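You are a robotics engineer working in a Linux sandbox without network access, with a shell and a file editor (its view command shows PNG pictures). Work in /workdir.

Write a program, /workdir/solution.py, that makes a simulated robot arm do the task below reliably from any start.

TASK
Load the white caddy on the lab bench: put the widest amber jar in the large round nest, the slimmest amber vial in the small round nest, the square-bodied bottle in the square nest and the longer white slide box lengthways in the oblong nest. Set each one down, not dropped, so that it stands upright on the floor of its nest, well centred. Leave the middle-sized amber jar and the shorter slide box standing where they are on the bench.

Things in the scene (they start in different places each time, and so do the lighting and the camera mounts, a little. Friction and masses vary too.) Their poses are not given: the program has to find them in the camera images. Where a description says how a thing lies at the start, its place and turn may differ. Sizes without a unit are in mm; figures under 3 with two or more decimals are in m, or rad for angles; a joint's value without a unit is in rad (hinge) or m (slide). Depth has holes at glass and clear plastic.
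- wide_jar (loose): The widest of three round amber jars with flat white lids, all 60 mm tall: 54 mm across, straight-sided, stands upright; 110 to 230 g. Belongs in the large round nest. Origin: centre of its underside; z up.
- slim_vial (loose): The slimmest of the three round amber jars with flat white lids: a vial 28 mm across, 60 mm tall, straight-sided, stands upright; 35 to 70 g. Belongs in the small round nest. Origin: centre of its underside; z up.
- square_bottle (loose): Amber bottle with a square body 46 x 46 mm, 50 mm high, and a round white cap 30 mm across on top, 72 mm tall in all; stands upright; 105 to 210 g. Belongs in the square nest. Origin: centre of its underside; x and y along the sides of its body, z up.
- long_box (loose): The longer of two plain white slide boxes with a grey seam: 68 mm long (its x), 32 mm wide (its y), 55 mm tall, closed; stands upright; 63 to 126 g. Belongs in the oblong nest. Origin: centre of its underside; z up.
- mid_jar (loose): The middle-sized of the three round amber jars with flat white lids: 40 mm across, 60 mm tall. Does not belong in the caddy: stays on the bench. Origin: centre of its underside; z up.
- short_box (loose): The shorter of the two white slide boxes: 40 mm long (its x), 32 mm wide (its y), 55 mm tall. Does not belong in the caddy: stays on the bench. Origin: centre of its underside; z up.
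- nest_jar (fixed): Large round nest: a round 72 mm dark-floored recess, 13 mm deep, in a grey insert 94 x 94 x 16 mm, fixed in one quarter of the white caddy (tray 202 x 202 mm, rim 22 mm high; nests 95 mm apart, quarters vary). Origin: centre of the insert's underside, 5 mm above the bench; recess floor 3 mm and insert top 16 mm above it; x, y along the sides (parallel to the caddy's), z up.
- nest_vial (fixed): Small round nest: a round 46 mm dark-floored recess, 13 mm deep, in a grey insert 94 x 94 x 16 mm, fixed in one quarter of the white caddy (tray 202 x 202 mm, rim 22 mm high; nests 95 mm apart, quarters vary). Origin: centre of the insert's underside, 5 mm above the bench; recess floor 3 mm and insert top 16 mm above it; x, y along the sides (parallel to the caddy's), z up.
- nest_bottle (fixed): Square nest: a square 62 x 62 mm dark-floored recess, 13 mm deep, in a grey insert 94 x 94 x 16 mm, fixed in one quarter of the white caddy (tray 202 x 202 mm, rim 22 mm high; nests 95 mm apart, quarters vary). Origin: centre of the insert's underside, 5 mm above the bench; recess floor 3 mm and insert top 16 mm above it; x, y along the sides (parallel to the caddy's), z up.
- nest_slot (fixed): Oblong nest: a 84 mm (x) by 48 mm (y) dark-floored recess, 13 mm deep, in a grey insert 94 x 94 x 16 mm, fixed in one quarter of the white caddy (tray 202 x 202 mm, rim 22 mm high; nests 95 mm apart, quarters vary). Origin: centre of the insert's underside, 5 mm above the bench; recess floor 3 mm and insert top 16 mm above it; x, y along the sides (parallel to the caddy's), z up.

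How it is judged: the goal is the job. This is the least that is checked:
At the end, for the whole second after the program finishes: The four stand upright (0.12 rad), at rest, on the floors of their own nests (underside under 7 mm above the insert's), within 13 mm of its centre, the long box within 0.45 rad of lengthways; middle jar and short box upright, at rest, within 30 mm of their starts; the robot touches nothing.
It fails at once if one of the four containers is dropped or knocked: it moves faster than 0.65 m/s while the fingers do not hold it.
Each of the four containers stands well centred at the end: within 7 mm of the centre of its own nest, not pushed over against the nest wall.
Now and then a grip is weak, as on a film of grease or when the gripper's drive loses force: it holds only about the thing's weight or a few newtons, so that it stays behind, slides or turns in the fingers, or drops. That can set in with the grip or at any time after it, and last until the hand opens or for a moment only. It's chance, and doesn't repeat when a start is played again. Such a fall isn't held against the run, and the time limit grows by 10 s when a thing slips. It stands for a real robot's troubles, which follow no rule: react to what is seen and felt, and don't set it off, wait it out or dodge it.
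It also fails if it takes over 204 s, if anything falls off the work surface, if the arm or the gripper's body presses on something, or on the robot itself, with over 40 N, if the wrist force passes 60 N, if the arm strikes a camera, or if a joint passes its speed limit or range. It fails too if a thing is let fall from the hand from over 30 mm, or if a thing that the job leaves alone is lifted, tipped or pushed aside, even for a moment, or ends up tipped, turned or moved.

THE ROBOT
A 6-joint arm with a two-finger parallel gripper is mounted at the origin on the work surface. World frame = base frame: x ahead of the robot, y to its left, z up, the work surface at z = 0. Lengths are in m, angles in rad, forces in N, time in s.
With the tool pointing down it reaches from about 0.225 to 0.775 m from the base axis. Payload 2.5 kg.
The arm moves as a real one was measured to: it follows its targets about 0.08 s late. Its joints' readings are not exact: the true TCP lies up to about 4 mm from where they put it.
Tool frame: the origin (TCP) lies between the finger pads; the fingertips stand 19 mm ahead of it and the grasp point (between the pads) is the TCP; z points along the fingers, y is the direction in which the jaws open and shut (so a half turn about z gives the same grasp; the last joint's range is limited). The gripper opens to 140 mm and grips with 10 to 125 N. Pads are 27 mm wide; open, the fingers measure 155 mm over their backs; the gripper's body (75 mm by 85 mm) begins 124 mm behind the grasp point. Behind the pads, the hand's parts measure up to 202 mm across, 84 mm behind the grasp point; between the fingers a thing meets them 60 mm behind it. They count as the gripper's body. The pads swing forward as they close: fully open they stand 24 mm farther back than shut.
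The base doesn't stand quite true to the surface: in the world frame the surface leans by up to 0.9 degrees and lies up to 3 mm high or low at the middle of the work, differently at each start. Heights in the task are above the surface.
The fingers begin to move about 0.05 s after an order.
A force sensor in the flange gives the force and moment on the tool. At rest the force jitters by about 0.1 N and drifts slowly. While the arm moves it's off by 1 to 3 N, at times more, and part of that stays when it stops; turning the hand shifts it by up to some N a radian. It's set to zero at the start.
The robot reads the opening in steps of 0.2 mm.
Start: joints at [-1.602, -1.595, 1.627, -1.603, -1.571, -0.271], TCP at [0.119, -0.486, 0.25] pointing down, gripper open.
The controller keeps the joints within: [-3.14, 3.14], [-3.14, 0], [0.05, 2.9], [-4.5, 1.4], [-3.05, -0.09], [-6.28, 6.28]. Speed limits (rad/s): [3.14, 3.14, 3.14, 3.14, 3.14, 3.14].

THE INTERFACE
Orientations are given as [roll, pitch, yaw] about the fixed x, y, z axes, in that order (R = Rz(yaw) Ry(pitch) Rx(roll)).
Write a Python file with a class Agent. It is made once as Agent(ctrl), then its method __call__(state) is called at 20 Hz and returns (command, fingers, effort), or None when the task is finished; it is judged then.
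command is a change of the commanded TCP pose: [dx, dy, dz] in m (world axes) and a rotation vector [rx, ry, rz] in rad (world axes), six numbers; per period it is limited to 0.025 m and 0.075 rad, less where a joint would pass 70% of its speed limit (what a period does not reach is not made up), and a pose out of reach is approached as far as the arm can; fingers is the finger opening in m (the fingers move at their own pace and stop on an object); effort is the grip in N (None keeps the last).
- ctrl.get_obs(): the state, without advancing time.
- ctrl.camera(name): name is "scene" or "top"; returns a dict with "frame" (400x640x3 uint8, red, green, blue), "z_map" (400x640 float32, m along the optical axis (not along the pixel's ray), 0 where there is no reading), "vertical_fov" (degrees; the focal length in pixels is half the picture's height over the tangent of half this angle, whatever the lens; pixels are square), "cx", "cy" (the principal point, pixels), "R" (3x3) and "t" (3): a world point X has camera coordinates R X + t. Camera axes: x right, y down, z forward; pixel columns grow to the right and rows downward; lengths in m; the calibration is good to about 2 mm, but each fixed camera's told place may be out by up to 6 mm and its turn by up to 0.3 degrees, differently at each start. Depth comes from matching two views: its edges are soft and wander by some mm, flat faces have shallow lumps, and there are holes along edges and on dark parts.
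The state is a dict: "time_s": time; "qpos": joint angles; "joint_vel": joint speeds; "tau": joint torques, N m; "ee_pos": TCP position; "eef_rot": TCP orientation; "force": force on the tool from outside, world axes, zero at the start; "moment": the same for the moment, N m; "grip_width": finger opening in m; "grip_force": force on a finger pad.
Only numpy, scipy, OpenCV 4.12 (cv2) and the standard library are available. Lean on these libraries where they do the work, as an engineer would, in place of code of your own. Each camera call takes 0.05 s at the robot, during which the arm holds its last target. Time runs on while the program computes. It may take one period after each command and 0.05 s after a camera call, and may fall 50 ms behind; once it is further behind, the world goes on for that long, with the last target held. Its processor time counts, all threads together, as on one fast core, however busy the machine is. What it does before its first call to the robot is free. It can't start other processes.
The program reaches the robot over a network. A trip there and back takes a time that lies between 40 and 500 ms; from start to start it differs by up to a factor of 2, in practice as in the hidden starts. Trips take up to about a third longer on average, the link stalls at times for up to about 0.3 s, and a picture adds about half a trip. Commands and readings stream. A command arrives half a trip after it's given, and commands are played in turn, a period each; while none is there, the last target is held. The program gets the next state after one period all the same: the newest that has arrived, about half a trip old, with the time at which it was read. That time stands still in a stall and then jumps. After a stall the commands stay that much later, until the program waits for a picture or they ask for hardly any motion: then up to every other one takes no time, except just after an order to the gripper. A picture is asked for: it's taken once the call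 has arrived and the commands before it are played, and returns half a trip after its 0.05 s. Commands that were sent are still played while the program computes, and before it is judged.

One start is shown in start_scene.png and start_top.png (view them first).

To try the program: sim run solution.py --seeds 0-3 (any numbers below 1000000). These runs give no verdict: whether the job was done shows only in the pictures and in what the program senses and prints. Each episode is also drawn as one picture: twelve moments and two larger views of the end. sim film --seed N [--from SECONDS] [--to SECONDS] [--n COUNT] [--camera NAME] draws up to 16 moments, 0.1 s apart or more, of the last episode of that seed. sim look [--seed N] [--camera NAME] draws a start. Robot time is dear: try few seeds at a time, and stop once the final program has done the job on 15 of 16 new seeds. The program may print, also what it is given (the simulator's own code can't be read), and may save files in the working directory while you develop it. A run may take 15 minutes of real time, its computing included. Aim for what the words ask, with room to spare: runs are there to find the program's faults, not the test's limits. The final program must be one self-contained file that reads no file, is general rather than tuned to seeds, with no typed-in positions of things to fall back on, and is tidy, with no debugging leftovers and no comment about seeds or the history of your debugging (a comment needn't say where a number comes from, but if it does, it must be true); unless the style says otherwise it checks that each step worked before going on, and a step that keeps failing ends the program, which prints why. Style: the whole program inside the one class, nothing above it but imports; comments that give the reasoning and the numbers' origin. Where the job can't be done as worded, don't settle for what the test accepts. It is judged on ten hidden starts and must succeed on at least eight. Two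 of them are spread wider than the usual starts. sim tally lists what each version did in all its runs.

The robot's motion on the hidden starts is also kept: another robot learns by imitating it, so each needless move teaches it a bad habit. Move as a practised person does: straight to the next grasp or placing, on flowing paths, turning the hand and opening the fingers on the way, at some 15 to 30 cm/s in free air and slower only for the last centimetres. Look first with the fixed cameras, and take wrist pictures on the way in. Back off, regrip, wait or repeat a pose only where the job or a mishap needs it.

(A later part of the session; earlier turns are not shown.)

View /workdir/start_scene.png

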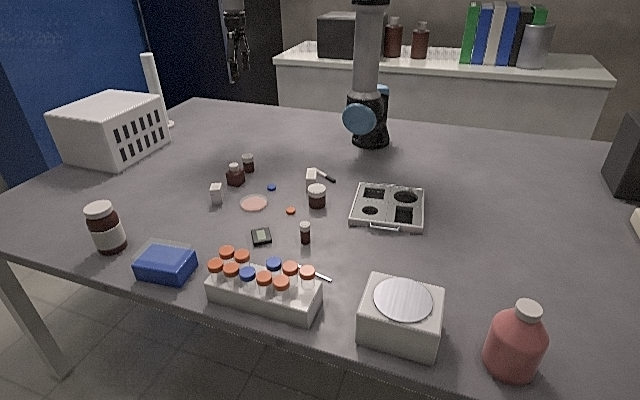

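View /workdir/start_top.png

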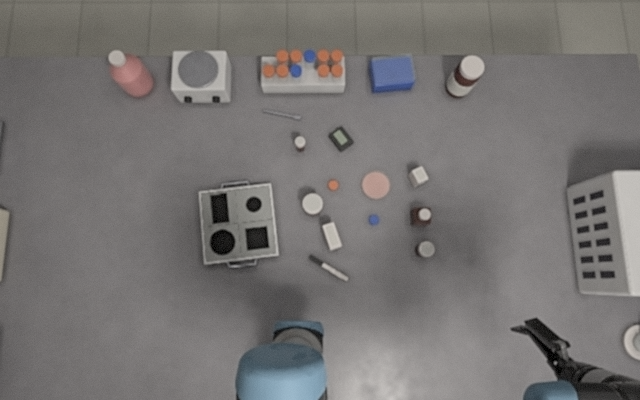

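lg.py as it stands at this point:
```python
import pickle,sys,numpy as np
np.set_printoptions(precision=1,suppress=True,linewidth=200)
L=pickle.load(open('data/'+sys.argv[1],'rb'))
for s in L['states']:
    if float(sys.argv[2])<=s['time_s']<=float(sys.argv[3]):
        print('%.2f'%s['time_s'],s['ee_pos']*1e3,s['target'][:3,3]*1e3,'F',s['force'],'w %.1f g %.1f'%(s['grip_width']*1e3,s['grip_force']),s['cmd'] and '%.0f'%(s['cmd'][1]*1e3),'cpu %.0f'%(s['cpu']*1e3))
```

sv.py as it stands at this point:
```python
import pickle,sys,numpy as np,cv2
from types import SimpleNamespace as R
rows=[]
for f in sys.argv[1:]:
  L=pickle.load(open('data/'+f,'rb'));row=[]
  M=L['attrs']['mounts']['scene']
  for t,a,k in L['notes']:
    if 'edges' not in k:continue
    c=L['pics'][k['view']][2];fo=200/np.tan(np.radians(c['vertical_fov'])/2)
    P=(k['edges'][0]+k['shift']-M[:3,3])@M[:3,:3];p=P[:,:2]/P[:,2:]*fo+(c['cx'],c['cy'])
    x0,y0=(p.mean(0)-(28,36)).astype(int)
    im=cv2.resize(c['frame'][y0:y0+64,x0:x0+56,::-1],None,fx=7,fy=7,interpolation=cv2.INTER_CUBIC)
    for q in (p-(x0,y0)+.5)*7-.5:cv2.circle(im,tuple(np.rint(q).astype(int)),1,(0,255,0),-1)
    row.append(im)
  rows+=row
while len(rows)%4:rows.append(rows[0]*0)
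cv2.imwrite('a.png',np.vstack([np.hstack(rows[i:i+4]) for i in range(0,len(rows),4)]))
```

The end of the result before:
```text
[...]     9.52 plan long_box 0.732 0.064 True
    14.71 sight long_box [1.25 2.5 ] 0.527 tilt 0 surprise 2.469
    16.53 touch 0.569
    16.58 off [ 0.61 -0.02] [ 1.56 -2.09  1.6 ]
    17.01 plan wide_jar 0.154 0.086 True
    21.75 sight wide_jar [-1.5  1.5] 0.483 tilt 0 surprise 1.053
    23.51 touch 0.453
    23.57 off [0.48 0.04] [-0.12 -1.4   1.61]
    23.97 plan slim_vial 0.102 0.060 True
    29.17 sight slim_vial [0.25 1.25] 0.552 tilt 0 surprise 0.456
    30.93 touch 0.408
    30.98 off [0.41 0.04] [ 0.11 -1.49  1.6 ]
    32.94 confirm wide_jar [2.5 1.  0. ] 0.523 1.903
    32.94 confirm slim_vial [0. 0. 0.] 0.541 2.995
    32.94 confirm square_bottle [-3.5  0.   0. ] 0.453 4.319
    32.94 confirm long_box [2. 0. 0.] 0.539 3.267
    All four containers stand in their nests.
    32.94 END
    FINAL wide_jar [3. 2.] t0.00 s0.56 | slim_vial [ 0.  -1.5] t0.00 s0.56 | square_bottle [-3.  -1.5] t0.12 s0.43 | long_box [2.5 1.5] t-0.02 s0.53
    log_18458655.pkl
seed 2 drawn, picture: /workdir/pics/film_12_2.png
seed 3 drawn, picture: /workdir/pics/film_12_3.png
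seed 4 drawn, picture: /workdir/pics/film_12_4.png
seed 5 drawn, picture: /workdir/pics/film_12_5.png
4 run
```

```bash
cd /workdir; python3 lg.py log_18488899.pkl 7.4 11 | awk 'NR%2'; echo; python3 lg.py log_18513193.pkl 3.6 5.4;echo;  python3 lg.py log_18513193.pkl 36.4 37.6; python3 sv.py log_18488899.pkl log_18460566.pkl log_18513193.pkl
cat > util.py <<'E'
import pickle,sys,numpy as np,cv2
exec(open('work.py').read())
np.set_printoptions(precision=1,suppress=True,linewidth=200)
def load(f):
    L=pickle.load(open('data/'+f,'rb'))
    class C:
        def camera(s,n):return s.raw
    a=Agent(C());a.note=lambda *x,**k:print('   ',*x)
    for k,v in L['attrs'].items():setattr(a,k,v)
    a.loads=[a.things[n] for n in a.RECESSES]
    def pic(i):
        a.ctrl.raw=L['pics'][i][2];return a.picture(L['pics'][i][0])
    return L,a,pic
def crop(a,v,c,Ps,n=50,z=5):
    x0,y0=(a.project(v,c)-n).astype(int).clip(0,(640-2*n,400-2*n))
    im=cv2.resize(v.colour[y0:y0+2*n,x0:x0+2*n,::-1].astype('u1'),None,fx=z,fy=z,interpolation=cv2.INTER_CUBIC)
    for P in Ps:
        for p in (a.project(v,P)-(x0,y0)+.5)*z-.5: cv2.circle(im,tuple(np.rint(p).astype(int)),1,(0,255,0),-1)
    return im
E
cat > t2.py <<'E'
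from util import *
import copy
rows=[]
for f in sys.argv[1:]:
    L,a,pic=load(f)
    it=max(i for i,p in enumerate(L['pics']) if p[0]=='top');isc=max(i for i,p in enumerate(L['pics']) if p[0]=='scene')
    top,sc=pic(it),pic(isc);P=[[],[]]
    for th in a.loads:
        N=a.nests[th.name];o=a.others(th);out=[]
        w=copy.copy(th);w.solids=[s for s in th.solids if s[5]]
        def E(v,T):
            p,d=a.edges(v,w,T,o);return p,d
        for vs,e in (([top],E),([sc],E),([top,sc],E),([sc],lambda v,T:a.edges(v,th,T,o))):
            T,s=a.align(vs,e,N,.012,(0,));out.append('%s %.2f'%((T-N)[:2,3]*1e3,s))
        print(th.name,out)
        for k,v in enumerate((top,sc)):P[k].append(a.edges(v,th,N,o)[0])
    rows.append(np.vstack([crop(a,v,a.caddy[:3,3]+(0,0,.03),P[k]) for k,v in enumerate((top,sc))]))
cv2.imwrite('b.png',np.hstack(rows))
E
python3 t2.py log_18488899.pkl log_18460566.pkl log_18513193.pkl log_18458655.pkl
```

View /workdir/a.png

View /workdir/b.png

```text
7.68 [536.2 201.3  96.6] [536.4 201.   95.5] F [-0.5  2.2 -2. ] w 53.4 g 13.3 0 cpu 3
7.78 [536.2 201.3  96.6] [536.8 199.6  88.5] F [-0.7  2.5 -1.9] w 53.4 g 13.3 0 cpu 0
7.88 [536.2 201.3  96.6] [537.2 198.1  74.2] F [-0.6  2.4 -2.1] w 53.4 g 13.3 0 cpu 0
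7.98 [536.2 201.3  96.6] [537.3 198.   63. ] F [-0.4  2.6 -2.1] w 53.4 g 13.3 0 cpu 0
8.04 [536.3 201.2  96.2] [537.3 198.1  56.2] F [-0.3  3.1 -1.5] w 53.4 g 13.3 0 cpu 0
8.18 [536.6 200.5  92.6] [537.3 198.2  53.1] F [-0.6  2.2 -0.6] w 53.4 g 13.3 0 cpu 0
8.26 [537.1 199.1  84.2] [537.3 198.2  52.5] F [-0.5  2.4 -1.5] w 53.4 g 13.3 0 cpu 1
8.38 [537.  198.   67.6] [537.3 198.2  51.9] F [-0.1  2.1 -2.2] w 53.4 g 13.3 0 cpu 0
8.48 [537.  198.1  58.8] [537.3 198.2  51.5] F [ 0.5  1.6 -2.3] w 53.4 g 13.3 0 cpu 0
8.57 [537.  198.1  54.4] [537.3 198.2  51.5] F [-0.5  1.7 -3.2] w 53.4 g 13.3 0 cpu 0
8.63 [537.  198.1  53. ] [537.3 198.2  51.5] F [-0.5  1.5 -2.4] w 53.4 g 13.3 0 cpu 0
8.78 [537.1 198.2  52. ] [537.3 198.2  51.2] F [-0.4  1.7 -2.3] w 53.4 g 13.3 0 cpu 0
8.87 [537.1 198.2  51.5] [537.3 198.2  50.6] F [-0.1  1.9 -1.6] w 53.4 g 13.3 0 cpu 0
8.95 [537.1 198.2  51.3] [537.3 198.2  50.3] F [-0.   1.9 -2.2] w 53.4 g 13.3 0 cpu 0
9.03 [537.2 198.2  51.3] [537.3 198.2  50.3] F [-0.4  2.  -2.2] w 53.4 g 13.3 0 cpu 1
9.18 [537.3 198.2  51.3] [537.3 198.2  50.3] F [-0.7  1.9  0.9] w 53.4 g 13.3 0 cpu 0
9.28 [537.3 198.3  50.9] [537.3 198.2  49.9] F [-0.2  1.7  1.1] w 53.4 g 13.4 0 cpu 0
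9.32 [537.4 198.3  50.7] [537.3 198.2  49.7] F [-0.   1.8  1.2] w 53.4 g 13.5 0 cpu 0
9.48 [537.4 198.3  50.4] [537.3 198.2  49.4] F [-0.7  2.2  1.5] w 53.4 g 13.6 0 cpu 0
9.58 [537.4 198.3  50.4] [537.3 198.2  49.4] F [-0.2  2.1  1.5] w 53.4 g 13.6 0 cpu 0
9.62 [537.4 198.3  50.3] [537.3 198.2  49.3] F [-0.5  2.1  1.5] w 53.4 g 13.6 0 cpu 0
9.78 [537.4 198.3  49.9] [537.3 198.2  48.9] F [-0.4  2.2  1.7] w 53.4 g 13.7 0 cpu 0
9.82 [537.4 198.3  49.7] [537.3 198.2  48.7] F [-0.2  2.3  1.6] w 53.4 g 13.8 0 cpu 0
9.96 [537.4 198.3  49.5] [537.3 198.2  48.5] F [-0.4  2.3  1.4] w 53.4 g 13.8 0 cpu 0
10.07 [537.4 198.3  49.4] [537.3 198.2  48.4] F [-0.5  2.2  1.3] w 53.4 g 13.9 0 cpu 0
10.18 [537.4 198.3  49.2] [537.3 198.2  48.2] F [-0.3  2.6  1.4] w 53.4 g 14.0 0 cpu 0
10.27 [537.4 198.3  48.9] [537.3 198.2  47.9] F [-0.2  2.1  1.2] w 53.4 g 14.0 0 cpu 0
10.35 [537.4 198.3  48.7] [537.3 198.2  47.7] F [-0.5  2.3  1.2] w 53.4 g 14.1 0 cpu 0
10.48 [537.4 198.3  48.6] [537.3 198.2  47.6] F [-0.4  2.1  1.2] w 53.4 g 14.2 0 cpu 0
10.57 [537.4 198.3  48.3] [537.3 198.2  47.6] F [-0.2  2.2  1.2] w 53.4 g 14.2 69 cpu 0
10.68 [537.4 198.3  48. ] [537.3 198.2  47.6] F [-0.4  2.4  1.2] w 53.4 g 14.3 69 cpu 0
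10.78 [537.4 198.3  47.8] [537.3 198.2  47.6] F [-0.2  2.5  1.5] w 53.4 g 14.4 69 cpu 0
10.83 [537.4 198.3  47.8] [537.3 198.2  47.6] F [-0.3  2.2  1.4] w 53.4 g 14.4 69 cpu 0
10.97 [537.3 198.3  47.6] [537.3 198.2  48.9] F [0.1 1.5 0. ] w 69.2 g 0.0 69 cpu 63

3.60 [ 462.5 -358.4   78.4] [ 463.3 -358.7   43.4] F [ 5.2 -0.1 -0.4] w 78.0 g 0.0 0 cpu 0
3.65 [ 463.2 -358.4   69.2] [ 463.3 -358.7   43.4] F [ 3.3 -0.4 -2.5] w 78.0 g 0.0 0 cpu 0
3.67 [ 463.3 -358.4   66.6] [ 463.3 -358.7   43.4] F [ 2.8 -1.3 -1.5] w 78.0 g 0.0 0 cpu 0
3.72 [ 463.3 -358.4   59.8] [ 463.3 -358.7   43.4] F [ 3.7 -1.5  0.2] w 78.0 g 0.0 0 cpu 1
3.83 [ 463.3 -358.5   49.8] [ 463.3 -358.7   43.4] F [ 3.2 -1.4  0.4] w 78.0 g 0.0 0 cpu 0
3.88 [ 463.2 -358.5   46.8] [ 463.3 -358.7   43.4] F [ 3.  -0.7 -0.9] w 78.0 g 0.0 0 cpu 0
3.92 [ 463.2 -358.6   44.8] [ 463.3 -358.7   43.4] F [ 3.3 -1.  -0.6] w 78.0 g 0.0 0 cpu 0
3.97 [ 463.2 -358.6   43.8] [ 463.3 -358.7   43.4] F [ 3.1 -1.5 -0.6] w 77.1 g 0.0 0 cpu 0
3.97 [ 463.2 -358.6   43.8] [ 463.3 -358.7   43.4] F [ 3.1 -1.5 -0.6] w 77.1 g 0.0 0 cpu 0
3.97 [ 463.2 -358.6   43.8] [ 463.3 -358.7   43.4] F [ 3.1 -1.5 -0.6] w 77.1 g 0.0 0 cpu 0
3.97 [ 463.2 -358.6   43.8] [ 463.3 -358.7   43.4] F [ 3.1 -1.5 -0.6] w 77.1 g 0.0 0 cpu 0
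4.15 [ 463.3 -358.7   43.5] [ 463.3 -358.7   44.8] F [ 3.2 -1.5  1.4] w 47.8 g 12.4 0 cpu 34
4.20 [ 463.3 -358.7   43.5] [ 463.3 -358.7   47.4] F [ 3.2 -1.2  1.4] w 47.8 g 12.4 0 cpu 0
4.28 [ 463.3 -358.7   43.5] [ 463.4 -358.6   52.3] F [ 4.5 -0.3  0.3] w 45.5 g 7.4 0 cpu 0
4.33 [ 463.3 -358.7   43.5] [ 463.5 -358.6   59.2] F [ 3.4 -1.1  1.1] w 45.3 g 18.8 0 cpu 0
4.34 [ 463.3 -358.7   43.5] [ 463.6 -358.6   68.2] F [ 3.4 -1.8 -0.2] w 45.5 g 13.4 0 cpu 0
4.39 [ 463.3 -358.7   43.4] [ 463.7 -358.4   79. ] F [ 3.4 -1.6  0.1] w 45.8 g 4.3 0 cpu 1
4.48 [ 463.3 -358.7   43.4] [ 464.1 -356.8   91.5] F [ 3.2 -1.7  0.3] w 45.8 g 3.4 0 cpu 0
4.53 [ 463.3 -358.7   43.4] [ 464.7 -352.8  102.8] F [ 3.5 -1.5  0.5] w 45.8 g 3.4 0 cpu 2
4.58 [ 463.3 -358.7   43.4] [ 465.7 -346.4  112.4] F [ 3.2 -1.8  0.6] w 45.8 g 3.4 0 cpu 0
4.62 [ 463.3 -358.6   43.5] [ 467.  -337.6  120.3] F [ 3.1 -1.8 -0.8] w 45.8 g 3.4 0 cpu 0
4.67 [ 463.2 -358.6   44.4] [ 468.6 -326.1  126.7] F [ 3.4 -1.4 -1. ] w 45.8 g 3.3 0 cpu 0
4.73 [ 463.2 -358.5   47.1] [ 470.4 -313.   131. ] F [ 3.7 -1.7 -1.1] w 45.8 g 3.1 0 cpu 0
4.78 [ 463.2 -358.4   51.4] [ 472.3 -299.5  133.6] F [ 3.1 -2.5 -0.4] w 45.8 g 2.8 0 cpu 1
4.83 [ 463.2 -358.4   57.8] [ 474.2 -285.8  134.8] F [ 3.9 -0.8 -0.3] w 45.8 g 2.5 0 cpu 0
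4.88 [ 463.4 -358.3   66.2] [ 476.  -272.   135.1] F [ 3.7 -0.7 -1.1] w 45.8 g 1.9 0 cpu 0
4.93 [ 463.5 -358.1   76.6] [ 477.4 -261.7  135. ] F [ 2.2 -1.5 -0.9] w 37.5 g 0.0 0 cpu 0
4.98 [ 464.  -356.7   88.3] [ 478.3 -254.8  134.9] F [ 2.7 -2.4 -0.8] w 29.0 g 7.8 0 cpu 0
5.04 [ 464.8 -352.6  101.5] [ 478.8 -251.4  134.8] F [ 3.3 -2.5  0.2] w 20.7 g 0.0 0 cpu 0
5.08 [ 465.7 -347.6  109.8] [ 478.8 -251.4  134.8] F [ 3.5 -0.4  0.7] w 4.1 g 0.0 0 cpu 0
5.13 [ 466.9 -339.3  118.2] [ 478.8 -251.4  134.8] F [ 3.3 -1.8  0.7] w 0.2 g 0.0 0 cpu 0
5.17 [ 468.2 -330.5  123.9] [ 478.6 -251.4  136.2] F [ 3.1 -2.2  1.4] w 0.0 g 0.0 0 cpu 60
5.22 [ 469.9 -318.3  129. ] [ 477.8 -251.6  138.6] F [ 4.1 -2.3  0.1] w 0.0 g 0.0 0 cpu 0
5.28 [ 471.8 -305.1  132.4] [ 475.  -252.1  142.5] F [ 3.3 -2.1  1.4] w 0.0 g 0.0 0 cpu 1
5.34 [ 474.3 -286.8  134.6] [ 470. -253.  147.] F [ 2.2 -2.2  0.1] w 0.0 g 0.0 0 cpu 0
5.38 [ 475.5 -278.   135. ] [ 462.8 -254.2  151.9] F [2.1 0.6 1. ] w 0.0 g 0.0 0 cpu 0

36.42 [627.1 133.4  95. ] [624.3 132.9  66.8] F [ 6.2 -0.7 -0.6] w 27.1 g 17.0 0 cpu 0
36.52 [627.1 133.4  95. ] [624.3 132.9  62. ] F [ 6.3 -0.5 -0.4] w 27.1 g 17.0 0 cpu 0
36.57 [627.1 133.4  95. ] [624.2 132.8  58.2] F [ 6.4 -0.4 -0.1] w 27.1 g 17.0 0 cpu 0
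36.62 [627.1 133.3  94.4] [624.2 132.8  55.3] F [ 6.1 -0.6  0.4] w 27.1 g 17.0 0 cpu 1
36.67 [626.8 133.2  92.8] [624.2 132.8  53.5] F [ 5.9 -0.6  0.6] w 27.1 g 17.0 0 cpu 0
36.72 [626.4 133.2  89.8] [624.1 132.8  52.3] F [ 5.9 -0.7 -0.3] w 27.1 g 17.0 0 cpu 1
36.74 [626.2 133.1  87.6] [624.1 132.8  52. ] F [ 7.  -1.7  0.4] w 27.1 g 17.0 0 cpu 0
36.76 [626.  133.1  85.8] [624.1 132.8  51.7] F [ 7.2 -0.9  0.6] w 27.1 g 17.0 0 cpu 0
36.81 [625.3 133.   79.5] [624.1 132.8  51.4] F [ 5.6 -0.8  0.6] w 27.1 g 17.0 0 cpu 0
36.91 [624.1 132.9  67.3] [624.1 132.8  51.1] F [ 6.1 -0.7 -1. ] w 27.1 g 17.0 0 cpu 0
36.94 [624.1 132.9  64.4] [624.1 132.8  50.8] F [ 6.1 -0.7 -0.8] w 27.1 g 17.0 0 cpu 0
36.99 [624.1 132.9  60.4] [624.1 132.8  50.7] F [ 6.6 -1.3 -1.4] w 27.1 g 17.0 0 cpu 0
37.02 [624.1 132.8  58. ] [624.1 132.8  50.7] F [ 6.5 -0.7 -0.9] w 27.1 g 17.0 0 cpu 0
37.04 [624.  132.8  57. ] [624.1 132.8  50.7] F [ 6.6 -0.3 -2.1] w 27.1 g 17.0 0 cpu 2
37.09 [624.  132.8  54.5] [624.2 132.8  54.5] F [ 5.2 -1.2  4.4] w 27.1 g 17.9 0 cpu 0
37.21 [624.8 133.   53.9] [624.2 132.8  55.5] F [-3.1  0.1 26.9] w 27.1 g 19.4 0 cpu 0
37.26 [624.9 133.   53.8] [624.2 132.8  56.5] F [-4.  -0.6 29.7] w 27.1 g 19.6 0 cpu 0
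37.27 [624.9 133.   53.8] [624.2 132.8  57.5] F [-2.8 -1.8 27.2] w 27.1 g 19.4 0 cpu 0
37.27 [624.9 133.   53.8] [624.2 132.8  57.5] F [-2.8 -1.8 27.2] w 27.1 g 19.4 0 cpu 0
37.27 [624.9 133.   53.8] [624.2 132.8  57.5] F [-2.8 -1.8 27.2] w 27.1 g 19.4 0 cpu 0
37.27 [624.9 133.   53.8] [624.2 132.8  57.5] F [-2.8 -1.8 27.2] w 27.1 g 19.4 0 cpu 0
37.47 [625.3 133.   53.5] [624.2 132.8  57.5] F [-3.9  0.1 33.6] w 27.1 g 20.1 0 cpu 0
37.56 [625.3 133.1  53.5] [624.2 132.8  57.5] F [-3.4 -0.  33. ] w 27.1 g 20.1 0 cpu 0
37.59 [625.3 133.1  53.5] [624.2 132.8  57.5] F [-3.5  0.2 32.9] w 27.1 g 20.1 0 cpu 0
wide_jar ['[0.5 1. ] 0.62', '[1.5 1.5] 0.60', '[1. 1.] 0.61', '[0.  0.5] 0.54']
slim_vial ['[1.5 0.5] 0.56', '[1.  1.5] 0.55', '[1.5 1. ] 0.55', '[0.  1.5] 0.52']
square_bottle ['[3.5 3. ] 0.66', '[-1.5  3. ] 0.51', '[3.  3.5] 0.58', '[3. 3.] 0.46']
long_box ['[1.5 2. ] 0.50', '[2.5 0.5] 0.52', '[2. 1.] 0.50', '[2.5 0.5] 0.52']
wide_jar ['[-4.5 -0.5] 0.60', '[-3. -1.] 0.50', '[-4.  -0.5] 0.55', '[-3. -1.] 0.48']
slim_vial ['[0.  0.5] 0.57', '[-0.5  0.5] 0.61', '[-0.5  0.5] 0.59', '[-3.5  0. ] 0.53']
square_bottle ['[1. 1.] 0.67', '[-2.5 -0.5] 0.52', '[0. 0.] 0.59', '[4.  0.5] 0.46']
long_box ['[-4.  0.] 0.47', '[-4. -1.] 0.65', '[-4.  -0.5] 0.55', '[-4. -1.] 0.65']
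wide_jar ['[-2.  -0.5] 0.61', '[1. 1.] 0.52', '[-1.  0.] 0.55', '[-0.5  0.5] 0.47']
slim_vial ['[-1.  -0.5] 0.56', '[1.5 0.5] 0.50', '[0. 0.] 0.52', '[-0.5  0.5] 0.48']
square_bottle ['[3.  1.5] 0.59', '[ 5. -2.] 0.43', '[2.5 1.5] 0.50', '[ 4.  -1.5] 0.37']
long_box ['[1. 1.] 0.55', '[1.  0.5] 0.43', '[1. 1.] 0.49', '[1.  0.5] 0.43']
wide_jar ['[2.  0.5] 0.61', '[2.5 0.5] 0.56', '[2.  0.5] 0.58', '[2. 0.] 0.50']
slim_vial ['[ 1.  -0.5] 0.60', '[1. 0.] 0.61', '[1. 0.] 0.60', '[-1.5  0. ] 0.54']
square_bottle ['[1.5 0.5] 0.60', '[-1.   0.5] 0.61', '[1.  0.5] 0.60', '[-5.  0.] 0.49']
long_box ['[2.5 1.5] 0.52', '[ 2.  -0.5] 0.59', '[2. 0.] 0.54', '[ 2.  -0.5] 0.59']
```

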